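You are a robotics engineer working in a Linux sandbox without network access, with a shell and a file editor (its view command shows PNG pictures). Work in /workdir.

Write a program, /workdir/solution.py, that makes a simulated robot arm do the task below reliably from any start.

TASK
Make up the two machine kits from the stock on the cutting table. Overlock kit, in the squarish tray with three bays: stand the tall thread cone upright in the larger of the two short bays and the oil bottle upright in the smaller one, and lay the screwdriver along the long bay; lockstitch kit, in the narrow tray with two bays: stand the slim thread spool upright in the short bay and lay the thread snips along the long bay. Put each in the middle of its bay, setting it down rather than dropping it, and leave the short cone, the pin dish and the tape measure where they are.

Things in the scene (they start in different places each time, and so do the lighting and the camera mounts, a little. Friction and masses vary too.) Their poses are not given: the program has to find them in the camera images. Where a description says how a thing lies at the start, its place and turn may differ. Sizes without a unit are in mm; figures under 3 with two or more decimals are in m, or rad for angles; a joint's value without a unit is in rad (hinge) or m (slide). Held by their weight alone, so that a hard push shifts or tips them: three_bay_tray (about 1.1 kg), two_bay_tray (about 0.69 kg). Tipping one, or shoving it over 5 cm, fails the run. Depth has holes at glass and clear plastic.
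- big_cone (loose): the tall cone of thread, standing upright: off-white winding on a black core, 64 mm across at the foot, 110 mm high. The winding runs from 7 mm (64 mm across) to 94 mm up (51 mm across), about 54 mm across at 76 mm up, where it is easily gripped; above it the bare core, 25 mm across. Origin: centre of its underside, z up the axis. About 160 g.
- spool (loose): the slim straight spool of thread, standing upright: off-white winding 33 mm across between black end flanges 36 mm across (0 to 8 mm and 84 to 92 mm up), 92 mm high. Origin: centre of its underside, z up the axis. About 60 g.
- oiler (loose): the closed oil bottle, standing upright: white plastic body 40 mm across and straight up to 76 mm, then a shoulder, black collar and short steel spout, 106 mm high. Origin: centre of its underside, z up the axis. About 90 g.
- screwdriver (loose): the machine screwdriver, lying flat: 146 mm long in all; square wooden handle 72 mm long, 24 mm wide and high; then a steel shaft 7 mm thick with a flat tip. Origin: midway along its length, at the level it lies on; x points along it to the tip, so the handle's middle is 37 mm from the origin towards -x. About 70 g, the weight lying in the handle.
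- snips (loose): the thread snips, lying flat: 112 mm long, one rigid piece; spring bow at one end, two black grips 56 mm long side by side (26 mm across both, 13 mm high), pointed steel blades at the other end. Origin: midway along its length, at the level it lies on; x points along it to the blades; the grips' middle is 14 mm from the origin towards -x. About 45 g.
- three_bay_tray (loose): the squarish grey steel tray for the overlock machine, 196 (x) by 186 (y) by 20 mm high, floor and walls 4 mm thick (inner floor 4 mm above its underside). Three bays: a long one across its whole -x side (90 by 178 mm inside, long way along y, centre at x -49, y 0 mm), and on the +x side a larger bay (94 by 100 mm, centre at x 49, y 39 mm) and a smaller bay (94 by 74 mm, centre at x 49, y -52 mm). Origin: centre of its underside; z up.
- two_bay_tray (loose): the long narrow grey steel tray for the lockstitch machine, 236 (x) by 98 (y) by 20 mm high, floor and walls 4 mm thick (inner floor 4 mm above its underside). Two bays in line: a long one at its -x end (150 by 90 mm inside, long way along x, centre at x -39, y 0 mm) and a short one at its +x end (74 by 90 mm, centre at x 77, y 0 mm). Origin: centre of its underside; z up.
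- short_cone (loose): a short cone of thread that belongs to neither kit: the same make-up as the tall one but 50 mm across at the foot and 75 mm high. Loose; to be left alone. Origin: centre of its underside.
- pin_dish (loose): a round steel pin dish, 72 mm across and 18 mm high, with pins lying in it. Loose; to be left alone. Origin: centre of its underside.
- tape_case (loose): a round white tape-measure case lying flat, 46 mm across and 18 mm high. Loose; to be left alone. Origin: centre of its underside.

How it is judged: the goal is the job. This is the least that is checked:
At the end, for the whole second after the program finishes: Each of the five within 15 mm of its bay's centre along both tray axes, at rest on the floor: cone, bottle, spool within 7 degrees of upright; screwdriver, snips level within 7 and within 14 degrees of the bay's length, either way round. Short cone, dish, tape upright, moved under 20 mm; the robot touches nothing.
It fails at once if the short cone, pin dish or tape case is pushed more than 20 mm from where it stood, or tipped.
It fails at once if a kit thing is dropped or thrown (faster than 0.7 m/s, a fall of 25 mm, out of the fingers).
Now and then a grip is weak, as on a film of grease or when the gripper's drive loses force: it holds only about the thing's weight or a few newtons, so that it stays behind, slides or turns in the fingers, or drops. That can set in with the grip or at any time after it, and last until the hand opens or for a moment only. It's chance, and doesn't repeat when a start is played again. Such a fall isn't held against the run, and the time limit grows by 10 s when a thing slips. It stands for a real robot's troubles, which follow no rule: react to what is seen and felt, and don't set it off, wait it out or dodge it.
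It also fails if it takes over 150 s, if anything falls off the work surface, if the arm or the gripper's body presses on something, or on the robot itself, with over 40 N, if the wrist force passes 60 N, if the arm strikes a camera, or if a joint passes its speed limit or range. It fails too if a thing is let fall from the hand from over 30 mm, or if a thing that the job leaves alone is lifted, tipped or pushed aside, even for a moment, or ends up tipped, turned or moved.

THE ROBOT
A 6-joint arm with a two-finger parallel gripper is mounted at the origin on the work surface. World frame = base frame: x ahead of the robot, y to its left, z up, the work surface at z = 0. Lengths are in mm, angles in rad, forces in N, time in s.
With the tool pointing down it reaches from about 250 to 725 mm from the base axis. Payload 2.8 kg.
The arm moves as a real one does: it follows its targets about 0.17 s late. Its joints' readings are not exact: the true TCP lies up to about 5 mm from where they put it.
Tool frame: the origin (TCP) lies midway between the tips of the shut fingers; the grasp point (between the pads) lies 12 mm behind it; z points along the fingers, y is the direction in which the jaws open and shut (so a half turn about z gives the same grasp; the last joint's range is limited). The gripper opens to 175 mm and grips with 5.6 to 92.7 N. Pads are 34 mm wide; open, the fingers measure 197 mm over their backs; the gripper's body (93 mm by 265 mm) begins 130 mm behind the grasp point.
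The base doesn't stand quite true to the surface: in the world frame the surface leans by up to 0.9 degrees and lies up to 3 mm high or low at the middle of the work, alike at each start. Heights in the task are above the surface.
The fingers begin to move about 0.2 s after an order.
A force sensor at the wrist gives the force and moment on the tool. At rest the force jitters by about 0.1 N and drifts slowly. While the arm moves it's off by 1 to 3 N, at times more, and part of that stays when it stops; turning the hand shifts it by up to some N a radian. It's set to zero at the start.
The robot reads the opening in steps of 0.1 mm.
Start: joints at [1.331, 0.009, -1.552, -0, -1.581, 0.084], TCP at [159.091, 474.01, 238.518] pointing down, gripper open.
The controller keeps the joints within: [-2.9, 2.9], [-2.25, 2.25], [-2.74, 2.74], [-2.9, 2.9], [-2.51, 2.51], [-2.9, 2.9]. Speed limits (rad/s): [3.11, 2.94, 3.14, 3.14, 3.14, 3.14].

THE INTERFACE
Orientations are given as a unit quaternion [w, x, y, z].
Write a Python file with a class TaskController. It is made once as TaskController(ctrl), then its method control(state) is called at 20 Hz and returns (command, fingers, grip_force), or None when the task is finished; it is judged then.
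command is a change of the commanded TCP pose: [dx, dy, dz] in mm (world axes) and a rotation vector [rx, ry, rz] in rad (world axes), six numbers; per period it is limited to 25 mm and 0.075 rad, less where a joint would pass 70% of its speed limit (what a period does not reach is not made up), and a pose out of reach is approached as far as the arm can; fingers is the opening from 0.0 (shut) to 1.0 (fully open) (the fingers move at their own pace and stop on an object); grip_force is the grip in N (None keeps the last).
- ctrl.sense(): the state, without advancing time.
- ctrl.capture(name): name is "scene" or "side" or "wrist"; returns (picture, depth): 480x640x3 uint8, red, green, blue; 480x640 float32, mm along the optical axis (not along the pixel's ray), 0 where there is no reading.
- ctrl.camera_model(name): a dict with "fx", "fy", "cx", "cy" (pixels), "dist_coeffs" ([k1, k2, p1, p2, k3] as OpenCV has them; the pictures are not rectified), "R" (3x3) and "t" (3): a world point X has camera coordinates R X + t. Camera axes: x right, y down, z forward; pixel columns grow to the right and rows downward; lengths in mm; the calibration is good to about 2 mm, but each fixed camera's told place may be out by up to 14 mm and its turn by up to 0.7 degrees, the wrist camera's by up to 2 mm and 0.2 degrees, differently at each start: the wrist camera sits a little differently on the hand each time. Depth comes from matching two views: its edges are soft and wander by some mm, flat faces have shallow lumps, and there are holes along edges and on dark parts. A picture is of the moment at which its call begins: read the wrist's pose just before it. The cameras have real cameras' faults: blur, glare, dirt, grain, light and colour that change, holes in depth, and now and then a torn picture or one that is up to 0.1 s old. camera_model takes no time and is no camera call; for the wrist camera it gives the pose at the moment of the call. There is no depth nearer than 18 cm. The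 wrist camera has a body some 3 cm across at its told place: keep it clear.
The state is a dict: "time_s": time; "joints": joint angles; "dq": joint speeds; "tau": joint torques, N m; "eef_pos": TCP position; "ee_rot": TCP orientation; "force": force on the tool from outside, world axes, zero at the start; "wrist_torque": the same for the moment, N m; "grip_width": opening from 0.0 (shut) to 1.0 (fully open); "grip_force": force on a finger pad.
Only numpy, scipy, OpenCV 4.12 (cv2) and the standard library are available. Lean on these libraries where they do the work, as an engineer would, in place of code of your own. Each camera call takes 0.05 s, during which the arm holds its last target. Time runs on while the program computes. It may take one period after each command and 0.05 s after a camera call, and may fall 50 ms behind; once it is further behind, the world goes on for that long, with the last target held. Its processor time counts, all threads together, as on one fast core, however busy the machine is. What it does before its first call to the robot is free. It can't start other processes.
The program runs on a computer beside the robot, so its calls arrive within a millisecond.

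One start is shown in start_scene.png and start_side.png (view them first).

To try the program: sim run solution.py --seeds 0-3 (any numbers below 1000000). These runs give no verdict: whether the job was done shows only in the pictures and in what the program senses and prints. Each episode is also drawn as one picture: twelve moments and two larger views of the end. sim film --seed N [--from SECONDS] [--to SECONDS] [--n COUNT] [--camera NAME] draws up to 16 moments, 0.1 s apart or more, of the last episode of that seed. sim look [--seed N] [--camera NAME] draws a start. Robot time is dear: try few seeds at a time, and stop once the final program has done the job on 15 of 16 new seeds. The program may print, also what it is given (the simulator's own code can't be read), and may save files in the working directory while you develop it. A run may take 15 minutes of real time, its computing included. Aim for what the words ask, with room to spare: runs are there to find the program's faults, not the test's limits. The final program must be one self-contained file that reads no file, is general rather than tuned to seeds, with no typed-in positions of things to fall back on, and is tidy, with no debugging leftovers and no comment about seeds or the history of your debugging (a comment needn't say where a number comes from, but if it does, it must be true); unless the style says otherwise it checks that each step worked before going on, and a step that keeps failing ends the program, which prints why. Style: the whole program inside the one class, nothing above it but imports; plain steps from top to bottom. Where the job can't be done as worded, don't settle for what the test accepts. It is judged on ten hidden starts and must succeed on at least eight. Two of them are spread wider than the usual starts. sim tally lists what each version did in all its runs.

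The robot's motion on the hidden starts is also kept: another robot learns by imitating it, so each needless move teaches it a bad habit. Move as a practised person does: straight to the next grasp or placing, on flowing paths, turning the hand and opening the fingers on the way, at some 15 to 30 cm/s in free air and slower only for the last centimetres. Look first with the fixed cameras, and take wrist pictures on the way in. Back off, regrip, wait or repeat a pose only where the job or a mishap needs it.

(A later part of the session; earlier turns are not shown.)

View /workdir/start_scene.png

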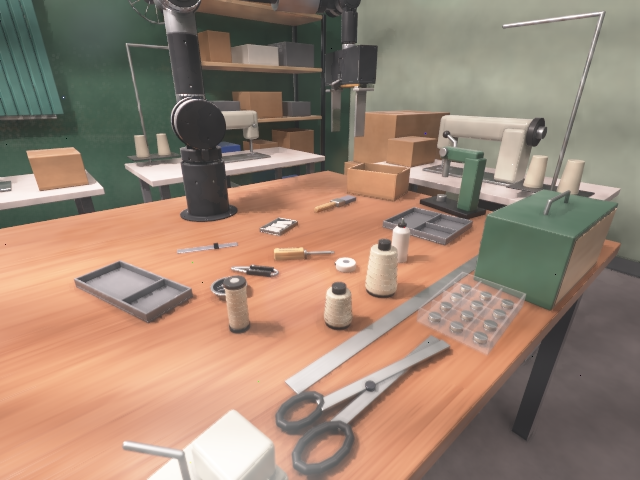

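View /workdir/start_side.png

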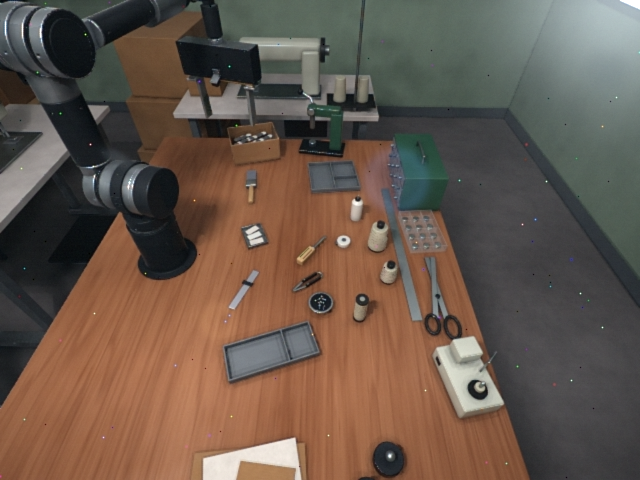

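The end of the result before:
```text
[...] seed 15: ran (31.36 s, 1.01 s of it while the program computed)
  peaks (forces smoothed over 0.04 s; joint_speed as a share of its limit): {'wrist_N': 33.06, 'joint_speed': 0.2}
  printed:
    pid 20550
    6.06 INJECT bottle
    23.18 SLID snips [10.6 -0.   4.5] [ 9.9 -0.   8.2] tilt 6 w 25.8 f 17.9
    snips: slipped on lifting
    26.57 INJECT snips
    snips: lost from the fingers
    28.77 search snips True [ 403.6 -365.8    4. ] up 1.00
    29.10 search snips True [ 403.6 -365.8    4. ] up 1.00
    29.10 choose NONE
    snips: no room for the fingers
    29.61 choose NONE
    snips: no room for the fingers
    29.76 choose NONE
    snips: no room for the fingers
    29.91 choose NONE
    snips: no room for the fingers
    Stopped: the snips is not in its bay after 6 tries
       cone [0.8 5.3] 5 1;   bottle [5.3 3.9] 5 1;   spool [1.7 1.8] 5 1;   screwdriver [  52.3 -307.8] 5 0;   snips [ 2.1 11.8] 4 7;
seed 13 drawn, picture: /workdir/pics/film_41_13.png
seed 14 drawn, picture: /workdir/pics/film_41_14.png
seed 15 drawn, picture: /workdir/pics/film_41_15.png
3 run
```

```bash
cd /workdir && cat -n solution.py | sed -n 1,520p
```

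```bash
cd /workdir && cat -n solution.py | sed -n 520,1000p
```

```bash
cd /workdir && cat dev.py; cat inject.txt; sim tally
```

```text
     1	from functools import partial
     2	from types import SimpleNamespace
     3	
     4	import cv2
     5	import numpy as np
     6	from scipy import fft
     7	from scipy.ndimage import gaussian_filter1d
     8	from scipy.optimize import linear_sum_assignment
     9	from scipy.spatial import ConvexHull
    10	from scipy.spatial.transform import Rotation
    11	
    12	
    13	class TaskController:
    14	    """Makes up the overlock kit and the lockstitch kit from the stock on the cutting table.
    15	
    16	    Things are found by fitting their shapes to depth pictures: first from the fixed cameras, then
    17	    from the wrist as the hand moves. The steps are generators that yield one command a period.
    18	
    19	    Units are mm, rad, N and s. A hand pose is (x, y, z, yaw, pitch) of the TCP, where pitch
    20	    leans the hand about the jaws' axis. A thing's pose is (R, p), with p[2] measured from the
    21	    table; its `ground` is the world z of the table under it.
    22	    """
    23	
    24	    # Shapes: ("round", z0, z1, r0, r1) or ("bar", end, end, width, z0, z1).
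    25	    SHAPES = {
    26	        "cone": [("round", 0, 94, 32.5, 25.5), ("round", 94, 110, 12.5, 12.5)],
    27	        "spool": [("round", 0, 8, 18, 18), ("round", 8, 84, 16.5, 16.5), ("round", 84, 92, 18, 18)],
    28	        "bottle": [("round", 0, 76, 20, 20), ("round", 76, 86, 20, 9.5),
    29	                   ("round", 86, 94, 9.5, 9.5), ("round", 94, 106, 3, 2)],
    30	        "short cone": [("round", 0, 63, 25.5, 20), ("round", 63, 75, 11, 11)],
    31	        "screwdriver": [("bar", (-73, 0), (-1, 0), 24, 0, 24), ("bar", (-1, 0), (73, 0), 7, 8.5, 15.5)],
    32	        "snips": [part for s in (1, -1) for part in (
    33	            ("bar", (-42, 10 * s), (14, 10 * s), 6, 0, 13), ("bar", (14, 10 * s), (56, s), 6, 0, 7),
    34	            ("bar", (-42, 11 * s), (-55, 4 * s), 4, 0, 7))],
    35	        "square tray": [("bar", (x, -93), (x, 93), 4, 0, 20) for x in (-96, -1, 96)]
    36	        + [("bar", (x, y), (98, y), 4, 0, 20) for x, y in ((-98, -91), (0, -13), (-98, 91))],
    37	        "narrow tray": [("bar", (x, -49), (x, 49), 4, 0, 20) for x in (-116, 38, 116)]
    38	        + [("bar", (-118, y), (118, y), 4, 0, 20) for y in (-47, 47)],
    39	    }
    40	    # Kit: grasp point on the thing, width there, tray, centre of the bay, heading of the bay.
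    41	    KIT = {
    42	        "cone": ((0, 0, 72), 56, "square tray", (49, 39), 0),
    43	        "bottle": ((0, 0, 58), 40, "square tray", (49, -52), 0),
    44	        "spool": ((0, 0, 62), 35, "narrow tray", (77, 0), 0),
    45	        "screwdriver": ((-33, 0, 12), 24, "square tray", (-49, 0), np.pi / 2),
    46	        "snips": ((-11, 0, 6), 26, "narrow tray", (-39, 0), 0),
    47	    }
    48	    PERIOD = 0.05
    49	    TRAY_FLOOR = 4.0
    50	    FULL_OPENING = 175.0
    51	    GRIP = 18.0                 # holds the heaviest thing, yet lets it slide if it is pressed down
    52	    TIP_GAP = 3.5               # fingertips stay this far above the floor
    53	    OVER_WALL = 23.5            # fingertips at this height clear a tray's walls
    54	    CELL, CORNER, GRID = 3.0, np.array([0.0, -720.0]), (320, 480)     # height maps of the table
    55	    REACH = 780.0               # things are looked for no farther from the base
    56	    SPEED, CREEP, ACCEL = 250.0, 12.0, 600.0    # in free air; onto a surface; mm/s^2
    57	    TURN_RADIUS = 240.0         # a turn of 1 rad takes as long as a move of this length
    58	    ON_TABLE, ANY_WAY = [0, 1, 5], [0, 1, 2, 3, 4, 5]   # freedoms of a fit: x, y, z and turns about them
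    59	    TRIES = 6
    60	    DROPPED, SLIPPED, BUMPED = "lost from the fingers", "slipped on lifting", "bumped into something"
    61	    NOT_SEEN = "not where it was thought to be"
    62	
    63	    def __init__(self, ctrl):
    64	        cv2.setNumThreads(1)
    65	        self.ctrl = ctrl
    66	        self.things = {name: self.model(name) for name in self.SHAPES}
    67	        self.trays = [self.things["square tray"], self.things["narrow tray"]]
    68	        self.kit = [self.things[name] for name in self.KIT]
    69	        self.cells = np.moveaxis(np.indices(self.GRID), 0, -1) * self.CELL + self.CORNER
    70	        self.far_map = np.full(self.GRID, np.nan, np.float32)       # from the side camera
    71	        self.near_map = np.full(self.GRID, np.nan, np.float32)      # from the wrist camera
    72	        self.side_error = np.zeros(2)       # what the wrist camera shows the side camera to be out by
    73	        self.plane = np.zeros(3)            # the table: z = plane . (x, y, 1)
    74	        self.recent_planes = []
    75	        self.rays = {}
    76	        self.held = None                    # the thing in the fingers, with its pose in the tool frame
    77	        self.state = None
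    78	        self.target = np.zeros(5)           # the commanded hand pose
    79	        self.force = np.zeros(3)            # running mean of the wrist force
    80	        self.opening = self.FULL_OPENING
    81	        self.steps = self.run()
    82	
    83	    def control(self, state):
    84	        self.state = state
    85	        try:
    86	            return next(self.steps, None)
    87	        except RuntimeError as reason:
    88	            print("Stopped:", reason)
    89	            return None
    90	
    91	    # ------------------------------------------------------------------ the job
    92	
    93	    def run(self):
    94	        # 1. Look with the fixed cameras.
    95	        self.target = self.hand_pose()
    96	        side, scene = self.view("side", 3), self.view("scene")
    97	        self.draw(self.far_map, side.points)
    98	        self.find_trays()
    99	        self.find_standing_things(scene, side)
   100	        self.search(self.things["screwdriver"])
   101	        self.search(self.things["snips"])
   102	
   103	        # 2. Pick and place until every thing is in its bay; a mishap just leaves it still to do.
   104	        thing = self.next_thing()
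   105	        while thing:
   106	            thing.tries += 1
   107	            if thing.tries > self.TRIES:
   108	                raise RuntimeError(f"the {thing.name} is not in its bay after {self.TRIES} tries")
   109	            if thing.p is None:
   110	                yield from self.look_for(thing)
   111	            mishap = yield from self.pick(thing)
   112	            if not mishap:
   113	                mishap = yield from self.place(thing)
   114	            if mishap:
   115	                print(f"{thing.name}: {mishap}")
   116	
   117	            # 3. After the last one, lift clear and make sure.
   118	            if all(self.in_bay(t) for t in self.kit):
   119	                yield from self.rise_and_look(110)
   120	            thing = self.next_thing()
   121	        print("Both kits are made up.")
   122	
   123	    def next_thing(self):
   124	        """The nearest thing not yet in its bay; tall ones first, as they are in the fingers' way."""
   125	        todo = [t for t in self.kit if not self.in_bay(t)]
   126	        todo = [t for t in todo if t.round] or todo
   127	        unsure = [t for t in todo if not (t.round or t.sure or t.tries)]
   128	        if unsure:      # flat things may have been hidden behind the tall ones
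   129	            self.draw(self.far_map, self.view("side").points)
   130	        for thing in unsure:
   131	            thing.p = None
   132	            self.search(thing)
   133	        return min(todo, default=None,
   134	                   key=lambda t: 0 if t.p is None else np.linalg.norm(t.p[:2] - self.target[:2]))
   135	
   136	    def pick(self, thing):
   137	        """Go to the thing and close on it. Returns what went wrong, or None."""
   138	        grasp = self.choose(self.grasps(thing), thing)
   139	        if grasp is None:
   140	            above = np.r_[(thing.p + thing.R @ thing.centre)[:2], 150, self.target[3], 0]
   141	            if self.slack(above[None]) < 0.1:
   142	                raise RuntimeError(f"the {thing.name} is out of reach")
   143	            yield from self.travel(lambda: above)
   144	            self.look()
   145	            return "no room for the fingers"
   146	        mishap = yield from self.travel(grasp.aim, thing, grasp.opening)
   147	        if mishap:
   148	            yield from self.stop()
   149	            if mishap == self.NOT_SEEN:
   150	                thing.p = None
   151	            return mishap
   152	        self.opening = 0.0
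   153	        yield from self.wait_for_fingers()
   154	        if abs(self.width() - thing.width) > 8:
   155	            yield from self.let_go(grasp.opening)
   156	            self.put(thing, thing.R, thing.p, thing.fallen)
   157	            return "not gripped as expected"
   158	        self.take(thing)
   159	        return None
   160	
   161	    def place(self, thing):
   162	        """Carry the held thing to its bay and set it down. Returns what went wrong, or None."""
   163	        for _ in range(3):
   164	            placing = self.choose(self.placings(thing))
   165	            if placing:
   166	                mishap = yield from self.travel(placing.aim, self.things[thing.tray])
   167	            else:
   168	                aside = self.aside_pose(thing)
   169	                mishap = yield from self.travel(lambda: aside)
   170	            if mishap in (self.BUMPED, self.SLIPPED):
   171	                yield from self.stop()
   172	                self.look()
   173	            if mishap in (None, self.SLIPPED):
   174	                yield from self.set_down()
   175	            if self.lost_grip():
   176	                yield from self.give_up_grip(thing)
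   177	                return self.DROPPED
   178	            if self.hand_pose()[2] < self.landing_height() + 10:
   179	                yield from self.release(thing)
   180	                return mishap if placing else "laid aside, to be gripped afresh"
   181	            self.held.slipped, self.held.width = False, self.width()
   182	        raise RuntimeError(f"the {thing.name} cannot be set down in the {thing.tray} ({mishap})")
   183	
   184	    def look_for(self, thing):
   185	        """Find a thing that has fallen, or that was not where it was expected."""
   186	        yield from self.rise_and_look(160)
   187	        last = np.full(3, np.inf)
   188	        for attempt in range(16):
   189	            thing.p = None
   190	            self.near_map[:] = np.nan
   191	            self.draw(self.far_map, self.view("side", 3).points)
   192	            self.look()
   193	            if self.search(thing, fallen=True):
   194	                middle = thing.p + thing.R @ thing.centre
   195	                if np.linalg.norm(middle - last) < 8:       # it has stopped rolling
   196	                    return
   197	                last = middle
   198	            elif attempt % 2:
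   199	                centre = np.mean([t.p for t in self.resting()], axis=0)
   200	                above = np.r_[centre[:2] * 0.85, 260, 0, 0]
   201	                yield from self.travel(lambda: above, opening=self.FULL_OPENING)
   202	            yield self.command(self.target)
   203	        raise RuntimeError(f"the {thing.name} is not to be seen")
   204	
   205	    def rise_and_look(self, height):
   206	        """Lift the hand clear and see that what was put down has stayed there."""
   207	        above = self.target * (1, 1, 1, 1, 0)
   208	        above[2] = max(above[2], self.table_z(above) + height)
   209	        yield from self.travel(lambda: above)
   210	        for _ in range(4):
   211	            if all(t.sure or t.p is None or not self.nearby(t) for t in self.kit):
   212	                break
   213	            yield self.command(self.target)
   214	            self.look()
   215	
   216	    # ------------------------------------------------------------------ grasps and placings
   217	
   218	    def standing(self, thing):
   219	        return thing.round and thing.R[2, 2] > 0.9
   220	
   221	    def bay(self, thing):
   222	        """Centre of the floor of the thing's bay, and the heading of the bay's length."""
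   223	        tray = self.things[thing.tray]
   224	        centre = tray.p + tray.R @ np.r_[thing.bay, self.TRAY_FLOOR]
   225	        return centre, self.heading(tray.R[:, 0]) + thing.bay_heading
   226	
   227	    def in_bay(self, thing):
   228	        if thing.p is None:
   229	            return False
   230	        centre, heading = self.bay(thing)
   231	        askew = 0 if thing.round else self.nearest_half_turn(self.heading(thing.R[:, 0]) - heading, 0)
   232	        return (np.linalg.norm(thing.p - centre) < 11 and abs(askew) < 0.15
   233	                and thing.R[2, 2] > np.cos(0.1))
   234	
   235	    def grasps(self, thing):
   236	        """The ways of gripping the thing, each with a cost for being less sure than the best."""
   237	        if self.standing(thing):
   238	            ways = [(0, 0, 0, 0)]       # lean of the hand, shift along the thing, least height, cost
   239	        elif thing.round:
   240	            ways = [(lean, shift, 0, cost + shift / 30) for lean, cost in ((0.8, 0), (0.55, 1)) for shift in (0, 15)]
   241	            ways += [(0, shift, least, 6 + least / 8) for shift in (0, -25, 12) for least in (0, self.OVER_WALL)]
   242	        else:
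   243	            ways = [(0, shift, 0, abs(shift) / 6) for shift in (0, -14, 14)]
   244	            if thing.p[2] + thing.height > self.OVER_WALL + 4:
   245	                ways.append((0, 0, self.OVER_WALL, 8))
   246	        yaws = self.yaws(None if self.standing(thing) else self.heading(thing.R[:, thing.long_axis]))
   247	        return [SimpleNamespace(aim=partial(self.grasp_pose, thing, yaw, *way), opening=thing.width + 2 * gap,
   248	                                cost=cost + gap_cost)
   249	                for yaw in yaws for *way, cost in ways
   250	                for gap, gap_cost in ((14, 0), (10, 0.6), (7, 2))]
   251	
   252	    def placings(self, thing):
   253	        """The ways of holding the hand over the bay; none if it would have to lean too far."""
   254	        options = [SimpleNamespace(aim=partial(self.place_pose, thing, yaw), opening=thing.width + 18, cost=0)
   255	                   for yaw in self.yaws(None if thing.round else self.bay(thing)[1])]
   256	        return options if abs(options[0].aim()[4]) < 1.15 else []
   257	
   258	    def yaws(self, along):
   259	        """Turns of the hand worth trying: either way along a heading, or all round if there is none."""
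   260	        if along is None:
   261	            return self.target[3] + np.radians(np.arange(-180, 181, 15))
   262	        return self.nearest_half_turn(along, self.target[3]) + np.pi * np.arange(-1, 2)
   263	
   264	    def grasp_pose(self, thing, yaw, lean, shift, least_height):
   265	        """Hand pose for a grasp. Leaning towards a fallen thing's top lets the hand stand it up."""
< truncated lines 266-277 >
   278	        """Hand pose that has the held thing level, just above the middle of its bay."""
   279	        centre, heading = self.bay(thing)
   280	        R, p = self.held.R, self.held.p
   281	        pitch = np.arctan2(R[0, 2], -R[2, 2])
   282	        if not thing.round:
   283	            yaw = self.nearest_half_turn(heading - self.heading(self.rotation(0, pitch) @ R[:, 0]), yaw)
   284	        tcp = centre - self.rotation(yaw, pitch) @ p
   285	        tcp[2] = max(tcp[2], centre[2] + 17 * abs(np.sin(pitch))) + 2
   286	        return np.r_[tcp[:2], tcp[2] + self.things[thing.tray].ground, yaw, pitch]
   287	
   288	    def aside_pose(self, thing):
   289	        """Hand pose for laying the held thing on a clear patch of table, well within reach."""
   290	        known = self.grow(np.isfinite(self.heights()).astype(np.uint8), 6) > 0
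   291	        clear = known & (self.obstacles() == 0) & (self.floor_map() == 0)
   292	        room = self.CELL * cv2.distanceTransform(clear.astype(np.uint8), cv2.DIST_L2, 3)
   293	        merit = (np.minimum(room, 110) - 0.1 * np.linalg.norm(self.cells - self.target[:2], axis=2)
   294	                 - np.maximum(np.abs(np.linalg.norm(self.cells, axis=2) - 510) - 90, 0))
   295	        spot = self.cells[np.unravel_index(merit.argmax(), self.GRID)]
   296	        axis = self.held.R[:, thing.long_axis]
   297	        yaw = self.heading(spot) + np.copysign(np.pi / 2, self.target[3] - self.heading(spot))
   298	        return np.r_[spot, 0, yaw, np.clip(np.arctan(axis[2] / (axis[0] + 1e-9)), -0.8, 0.8)]
   299	
   300	    def choose(self, options, subject=None):
   301	        """The free and reachable option with the most room and the least turning, if there is one.
   302	
   303	        The camera sees farthest along the jaws' axis, so that is best kept along the way between the trays.
   304	        """
   305	        obstacles = self.obstacles(without=subject)
   306	        margins = (0, 3, 6, 9, 12)
   307	        grown = [self.grow(obstacles, margin) for margin in margins]
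   308	        lane = self.heading(self.trays[0].p - self.trays[1].p)
   309	        free = []
   310	        for option in options:
   311	            pose = option.aim()
   312	            points = self.hand_points(option.opening) @ self.rotation(*pose[3:]).T + pose[:3]
   313	            cells, heights = self.cell(points), points[:, 2] - self.table_z(pose)
   314	            tight = [np.any((g[cells] > 0) & (g[cells] > heights - m)) for g, m in zip(grown, margins)]
   315	            turn, twist = abs(pose[3] - self.target[3]), abs(pose[3] - self.heading(pose))
   316	            option.cost += (np.dot(tight[1:], (8, 3, 0.8, 0.3)) + 0.6 * turn + max(twist - 1.8, 0)
   317	                            + 1.3 * max(abs(np.cos(pose[3] - lane)), 0.3))
   318	            if not tight[0]:
   319	                free.append(option)
   320	        free.sort(key=lambda option: option.cost)
   321	        for least_slack in (0.3, 0.1):
   322	            for option in free:
   323	                if self.slack(np.linspace(self.target, option.aim(), 12)[1:]) > least_slack:
   324	                    return option
   325	        return None
   326	
   327	    def take(self, thing):
   328	        """Note how the thing sits in the fingers, which have centred and squared it."""
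   329	        self.erase(thing)
   330	        thing.background = self.grow(self.obstacles(without=thing), 9)      # not to be mistaken for it, should it fall
   331	        pose = self.hand_pose()
   332	        tool = self.rotation(*pose[3:])
   333	        R, p = tool.T @ thing.R, tool.T @ (thing.p + (0, 0, thing.ground) - pose[:3])
   334	        grip = (p + R @ thing.grip) * (1, 0, 1)
   335	        axis = R[:, thing.long_axis]
   336	        R = Rotation.align_vectors(axis * (1, 0, 1), axis)[0].as_matrix() @ R
   337	        self.held = SimpleNamespace(thing=thing, R=R, p=grip - R @ thing.grip, width=self.width(),
   338	                                    source=pose[:3], slipped=False, seen=True)
   339	
   340	    def slipping(self):
   341	        return self.held.slipped or self.width() < self.held.width - 1 or self.state["grip_force"] < self.GRIP / 3
   342	
   343	    def lost_grip(self):
   344	        return self.width() < 3
   345	
   346	    def give_up_grip(self, thing):
   347	        """Open the empty fingers. A thing lost on lifting is first sought where it stood."""
   348	        if self.lifted() < 50:
   349	            self.put(thing, thing.R, thing.p, thing.fallen)
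   350	        else:
   351	            thing.p = None
   352	        self.held = None
   353	        yield from self.let_go(thing.width + 28)
   354	
   355	    def release(self, thing):
   356	        """Open the fingers on a thing that stands on its own."""
   357	        pose = self.hand_pose()
   358	        tool = self.rotation(*pose[3:])
   359	        R, p = tool @ self.held.R, pose[:3] + tool @ self.held.p
   360	        if R[2, 2] > 0.97:
   361	            R = Rotation.align_vectors((0, 0, 1), R[:, 2])[0].as_matrix() @ R
   362	            self.put(thing, R, np.r_[p[:2], self.floor(p[None])[0]])
   363	        else:
   364	            self.put(thing, R, p - (0, 0, self.table_z(p)), fallen=True)
   365	        self.held = None
   366	        yield from self.let_go(thing.width + 18)
   367	
   368	    # ------------------------------------------------------------------ motion
   369	
   370	    def travel(self, aim, subject=None, opening=None):
   371	        """Move on one flowing path to the pose aim(), which wrist pictures refine on the way.
   372	
   373	        The hand goes down only once `subject` has been seen. Returns what went wrong, or None.
   374	        """
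   375	        goal = aim()
   376	        times, poses, across, descent = self.plan(goal, opening or self.width(), subject)
   377	        correction, pose = np.zeros(5), self.target
   378	        clock, pace, waited, last = 0.0, 1.0, 0.0, self.state["time_s"] - self.PERIOD
   379	        to_picture = 5
   380	        while True:
   381	            lifting = self.held and clock < descent and self.lifted() < 35
   382	            if to_picture == 0:
   383	                self.look()
   384	                urgent = lifting or (subject and not subject.sure and clock > descent - 0.8)
   385	                to_picture = 2 if urgent else 5
   386	            if self.held and self.lost_grip():
   387	                return self.DROPPED
   388	            if lifting and self.slipping():
   389	                return self.SLIPPED
   390	            if clock > 0.3 and self.bumped():
   391	                return self.BUMPED
   392	            if subject and (subject.p is None or waited > 2.5):
   393	                return self.NOT_SEEN
   394	
   395	            # Follow the aim as it is refined, and ease off before the descent until all is ready.
   396	            error = aim() - goal - correction
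   397	            correction += np.clip(0.4 * error, (-4, -4, -4, -0.03, -0.03), (4, 4, 6, 0.03, 0.03))
   398	            ready = not subject or clock > descent or (
   399	                subject.sure and np.abs(error * (1, 1, 0, 80, 80)).max() < 6
   400	                and abs(self.width() - (opening or self.width())) < 4)
   401	            pace = min(pace + 0.25, 1 if ready else (descent - clock) / 0.25, 1)
   402	            step, last = min(self.state["time_s"] - last, 2 * self.PERIOD), self.state["time_s"]
   403	            waited += (1 - pace) * step
   404	            if np.abs((pose - self.target) * (1, 1, 1, 200, 200)).max() < 8:
   405	                clock += pace * step
   406	            if opening and (waited or np.interp(clock, times, across) > 0.1):
   407	                self.opening = opening
   408	
   409	            # A picture holds the target for a period: make up half of that before it, half after.
   410	            to_picture -= clock < times[-1] - 0.15 or not ready
   411	            moment = clock + (pace * self.PERIOD / 2 if to_picture == 0 else 0)
   412	            share = np.full(5, min(1.3 * clock / descent, 1) if descent else 1.0)
   413	            if self.held and correction[2] > 0:
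   414	                share[2] = min(clock / 0.6, 1)
   415	            pose = np.array([np.interp(moment, times, column) for column in poses.T]) + share * correction
   416	            yield self.command(pose)
   417	            if clock >= times[-1] and np.abs(self.target - pose).max() < 0.01 and np.abs(error).max() < 1:
   418	                return None
   419	
   420	    def lifted(self):
   421	        """How far the hand has come since it closed."""
   422	        return np.linalg.norm(self.state["eef_pos"] - self.held.source)
   423	
   424	    def bumped(self):
   425	        force = self.state["force"]
   426	        return np.linalg.norm(force - self.force) > 10 and np.linalg.norm(force) > np.linalg.norm(self.force)
   427	
   428	    def plan(self, goal, opening, subject):
   429	        """A timed path: up as far as needed, straight across and down, with its corners rounded.
   430	
   431	        Returns the times, the poses, how far across (0 to 1) each is, and when the descent begins.
   432	        """
   433	        start, change = self.target, goal - self.target
   434	        length = max(np.hypot(*change[:2]), self.TURN_RADIUS * np.hypot(*change[3:]), 1.0)
   435	        shares = np.linspace(0, 1, int(length / 10) + 2)
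   436	        line = start + shares[:, None] * change
   437	        heights = line[:, 2].copy()
   438	        regrip = subject and not subject.sure and not self.held and length < 8      # the fingers are around it
   439	        if not regrip:
   440	            heights = np.maximum(heights, self.clear_heights(line, opening))
   441	            heights[0] = max(heights[0], start[2] + (70 if self.held else 0))
   442	            heights[-1] = max(heights[-1], goal[2] + (55 if subject else 0))
   443	
   444	        # Seen from the side, the path is a string drawn taut over those heights.
   445	        profile = np.c_[shares * length, heights]
   446	        taut = np.sort(ConvexHull(np.vstack([profile, (length / 2, -1e4)])).vertices)[:-1]
   447	        corners = np.vstack([(0, start[2]), profile[taut], (length, goal[2] if subject else heights[-1])])
   448	        along = np.r_[0, np.cumsum(np.linalg.norm(np.diff(corners, axis=0), axis=1))]
   449	        marks = np.linspace(0, along[-1], int(along[-1] / 2) + 3)
   450	        path = np.column_stack([np.interp(marks, along, column) for column in corners.T])
   451	        path = gaussian_filter1d(np.pad(path, ((40, 40), (0, 0)), "reflect", reflect_type="odd"), 10, axis=0)[40:-40]
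   452	
   453	        times, across = self.timing(path), np.clip(path[:, 0] / length, 0, 1)
   454	        poses = start + across[:, None] * change
   455	        poses[:, 2] = path[:, 1]
   456	        descent = 0 if regrip else times[max(np.argmax(path[:, 0] > length - 3), path[:, 1].argmax())]
   457	        return times, poses, across, descent
   458	
   459	    def clear_heights(self, poses, opening):
   460	        """For each pose, the TCP's z at which the hand and its load pass well over everything."""
   461	        points = self.hand_points(*np.linspace(self.width() + 14, opening, 4))
   462	        if self.held:
   463	            points = np.vstack([points, self.held.thing.outline @ self.held.R.T + self.held.p])
   464	        obstacles = self.grow(self.obstacles(), 21)
   465	        heights = []
   466	        for pose in poses:
   467	            turned = points @ self.rotation(*pose[3:]).T
   468	            heights.append(np.max(obstacles[self.cell(turned + pose[:3])] - turned[:, 2]) + self.table_z(pose) + 28)
   469	        return heights
   470	
   471	    def timing(self, path):
   472	        """When each point of a path is reached: at full speed, but for bends and the two ends."""
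   473	        steps = np.diff(path, axis=0)
   474	        sizes = np.linalg.norm(steps, axis=1) + 1e-6
   475	        bend = np.abs(np.diff(np.unwrap(self.heading(steps.T)))) / sizes[1:]
   476	        speeds = np.r_[20, np.minimum(self.SPEED, np.sqrt(1.5 * self.ACCEL / (bend + 1e-6))), self.CREEP]
   477	        if self.held:       # a gentle first lift shows whether the thing comes along
   478	            speeds[:12] = np.minimum(speeds[:12], 65)
   479	        for i, size in enumerate(sizes):
   480	            speeds[i + 1] = min(speeds[i + 1], np.sqrt(speeds[i] ** 2 + 2 * self.ACCEL * size))
   481	        for i, size in reversed(list(enumerate(sizes))):
   482	            speeds[i] = min(speeds[i], np.sqrt(speeds[i + 1] ** 2 + 1.3 * self.ACCEL * size))
   483	        return np.r_[0, np.cumsum(2 * sizes / (speeds[1:] + speeds[:-1]))]
   484	
   485	    def landing_height(self):
   486	        """The TCP's z at which the held thing, or else a fingertip, meets the floor below it."""
   487	        load = self.held.thing.skin @ self.held.R.T + self.held.p
   488	        load = np.vstack([load, self.hand_points(self.width())]) @ self.rotation(*self.target[3:]).T
   489	        foot = self.target[:3] + load[load[:, 2].argmin()]
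   490	        return self.target[2] - foot[2] + self.table_z(foot) + self.floor(foot[None])[0]
   491	
   492	    def set_down(self):
   493	        """Lower the held thing, slowly at the last, until the wrist feels it land."""
   494	        landing = self.landing_height()
   495	        while self.target[2] > landing - 5 and not self.lost_grip():
   496	            speed = np.clip(6 * (self.target[2] - landing - 3), self.CREEP, 80 if self.held.seen else 20)
   497	            yield self.command(self.target - (0, 0, self.PERIOD * speed, 0, 0))
   498	            near = self.state["eef_pos"][2] < landing + 2.5
   499	            if self.state["force"][2] - self.force[2] > (1.6 if near else 5):
   500	                break
   501	        yield self.command(np.r_[self.target[:2], self.state["eef_pos"][2] + 0.7, self.target[3:]])
   502	
   503	    def stop(self):
   504	        """Halt where the hand is now, taking off any pressure."""
   505	        pose = self.hand_pose() + (0, 0, 2 * self.bumped(), 0, 0)
   506	        for _ in range(6):
   507	            yield self.command(pose)
   508	        if np.abs((self.hand_pose() - self.target) * (1, 1, 1, 200, 200)).max() > 12:
   509	            self.target = self.hand_pose()      # the arm had not been able to follow
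   510	
   511	    def let_go(self, opening):
   512	        self.opening = opening
   513	        start = self.width()
   514	        for _ in range(30):
   515	            yield self.command(self.target)
   516	            if self.width() > min(start + 2, opening - 2):
   517	                return
   518	        raise RuntimeError("the fingers do not open")
   519	
   520	    def wait_for_fingers(self):
```

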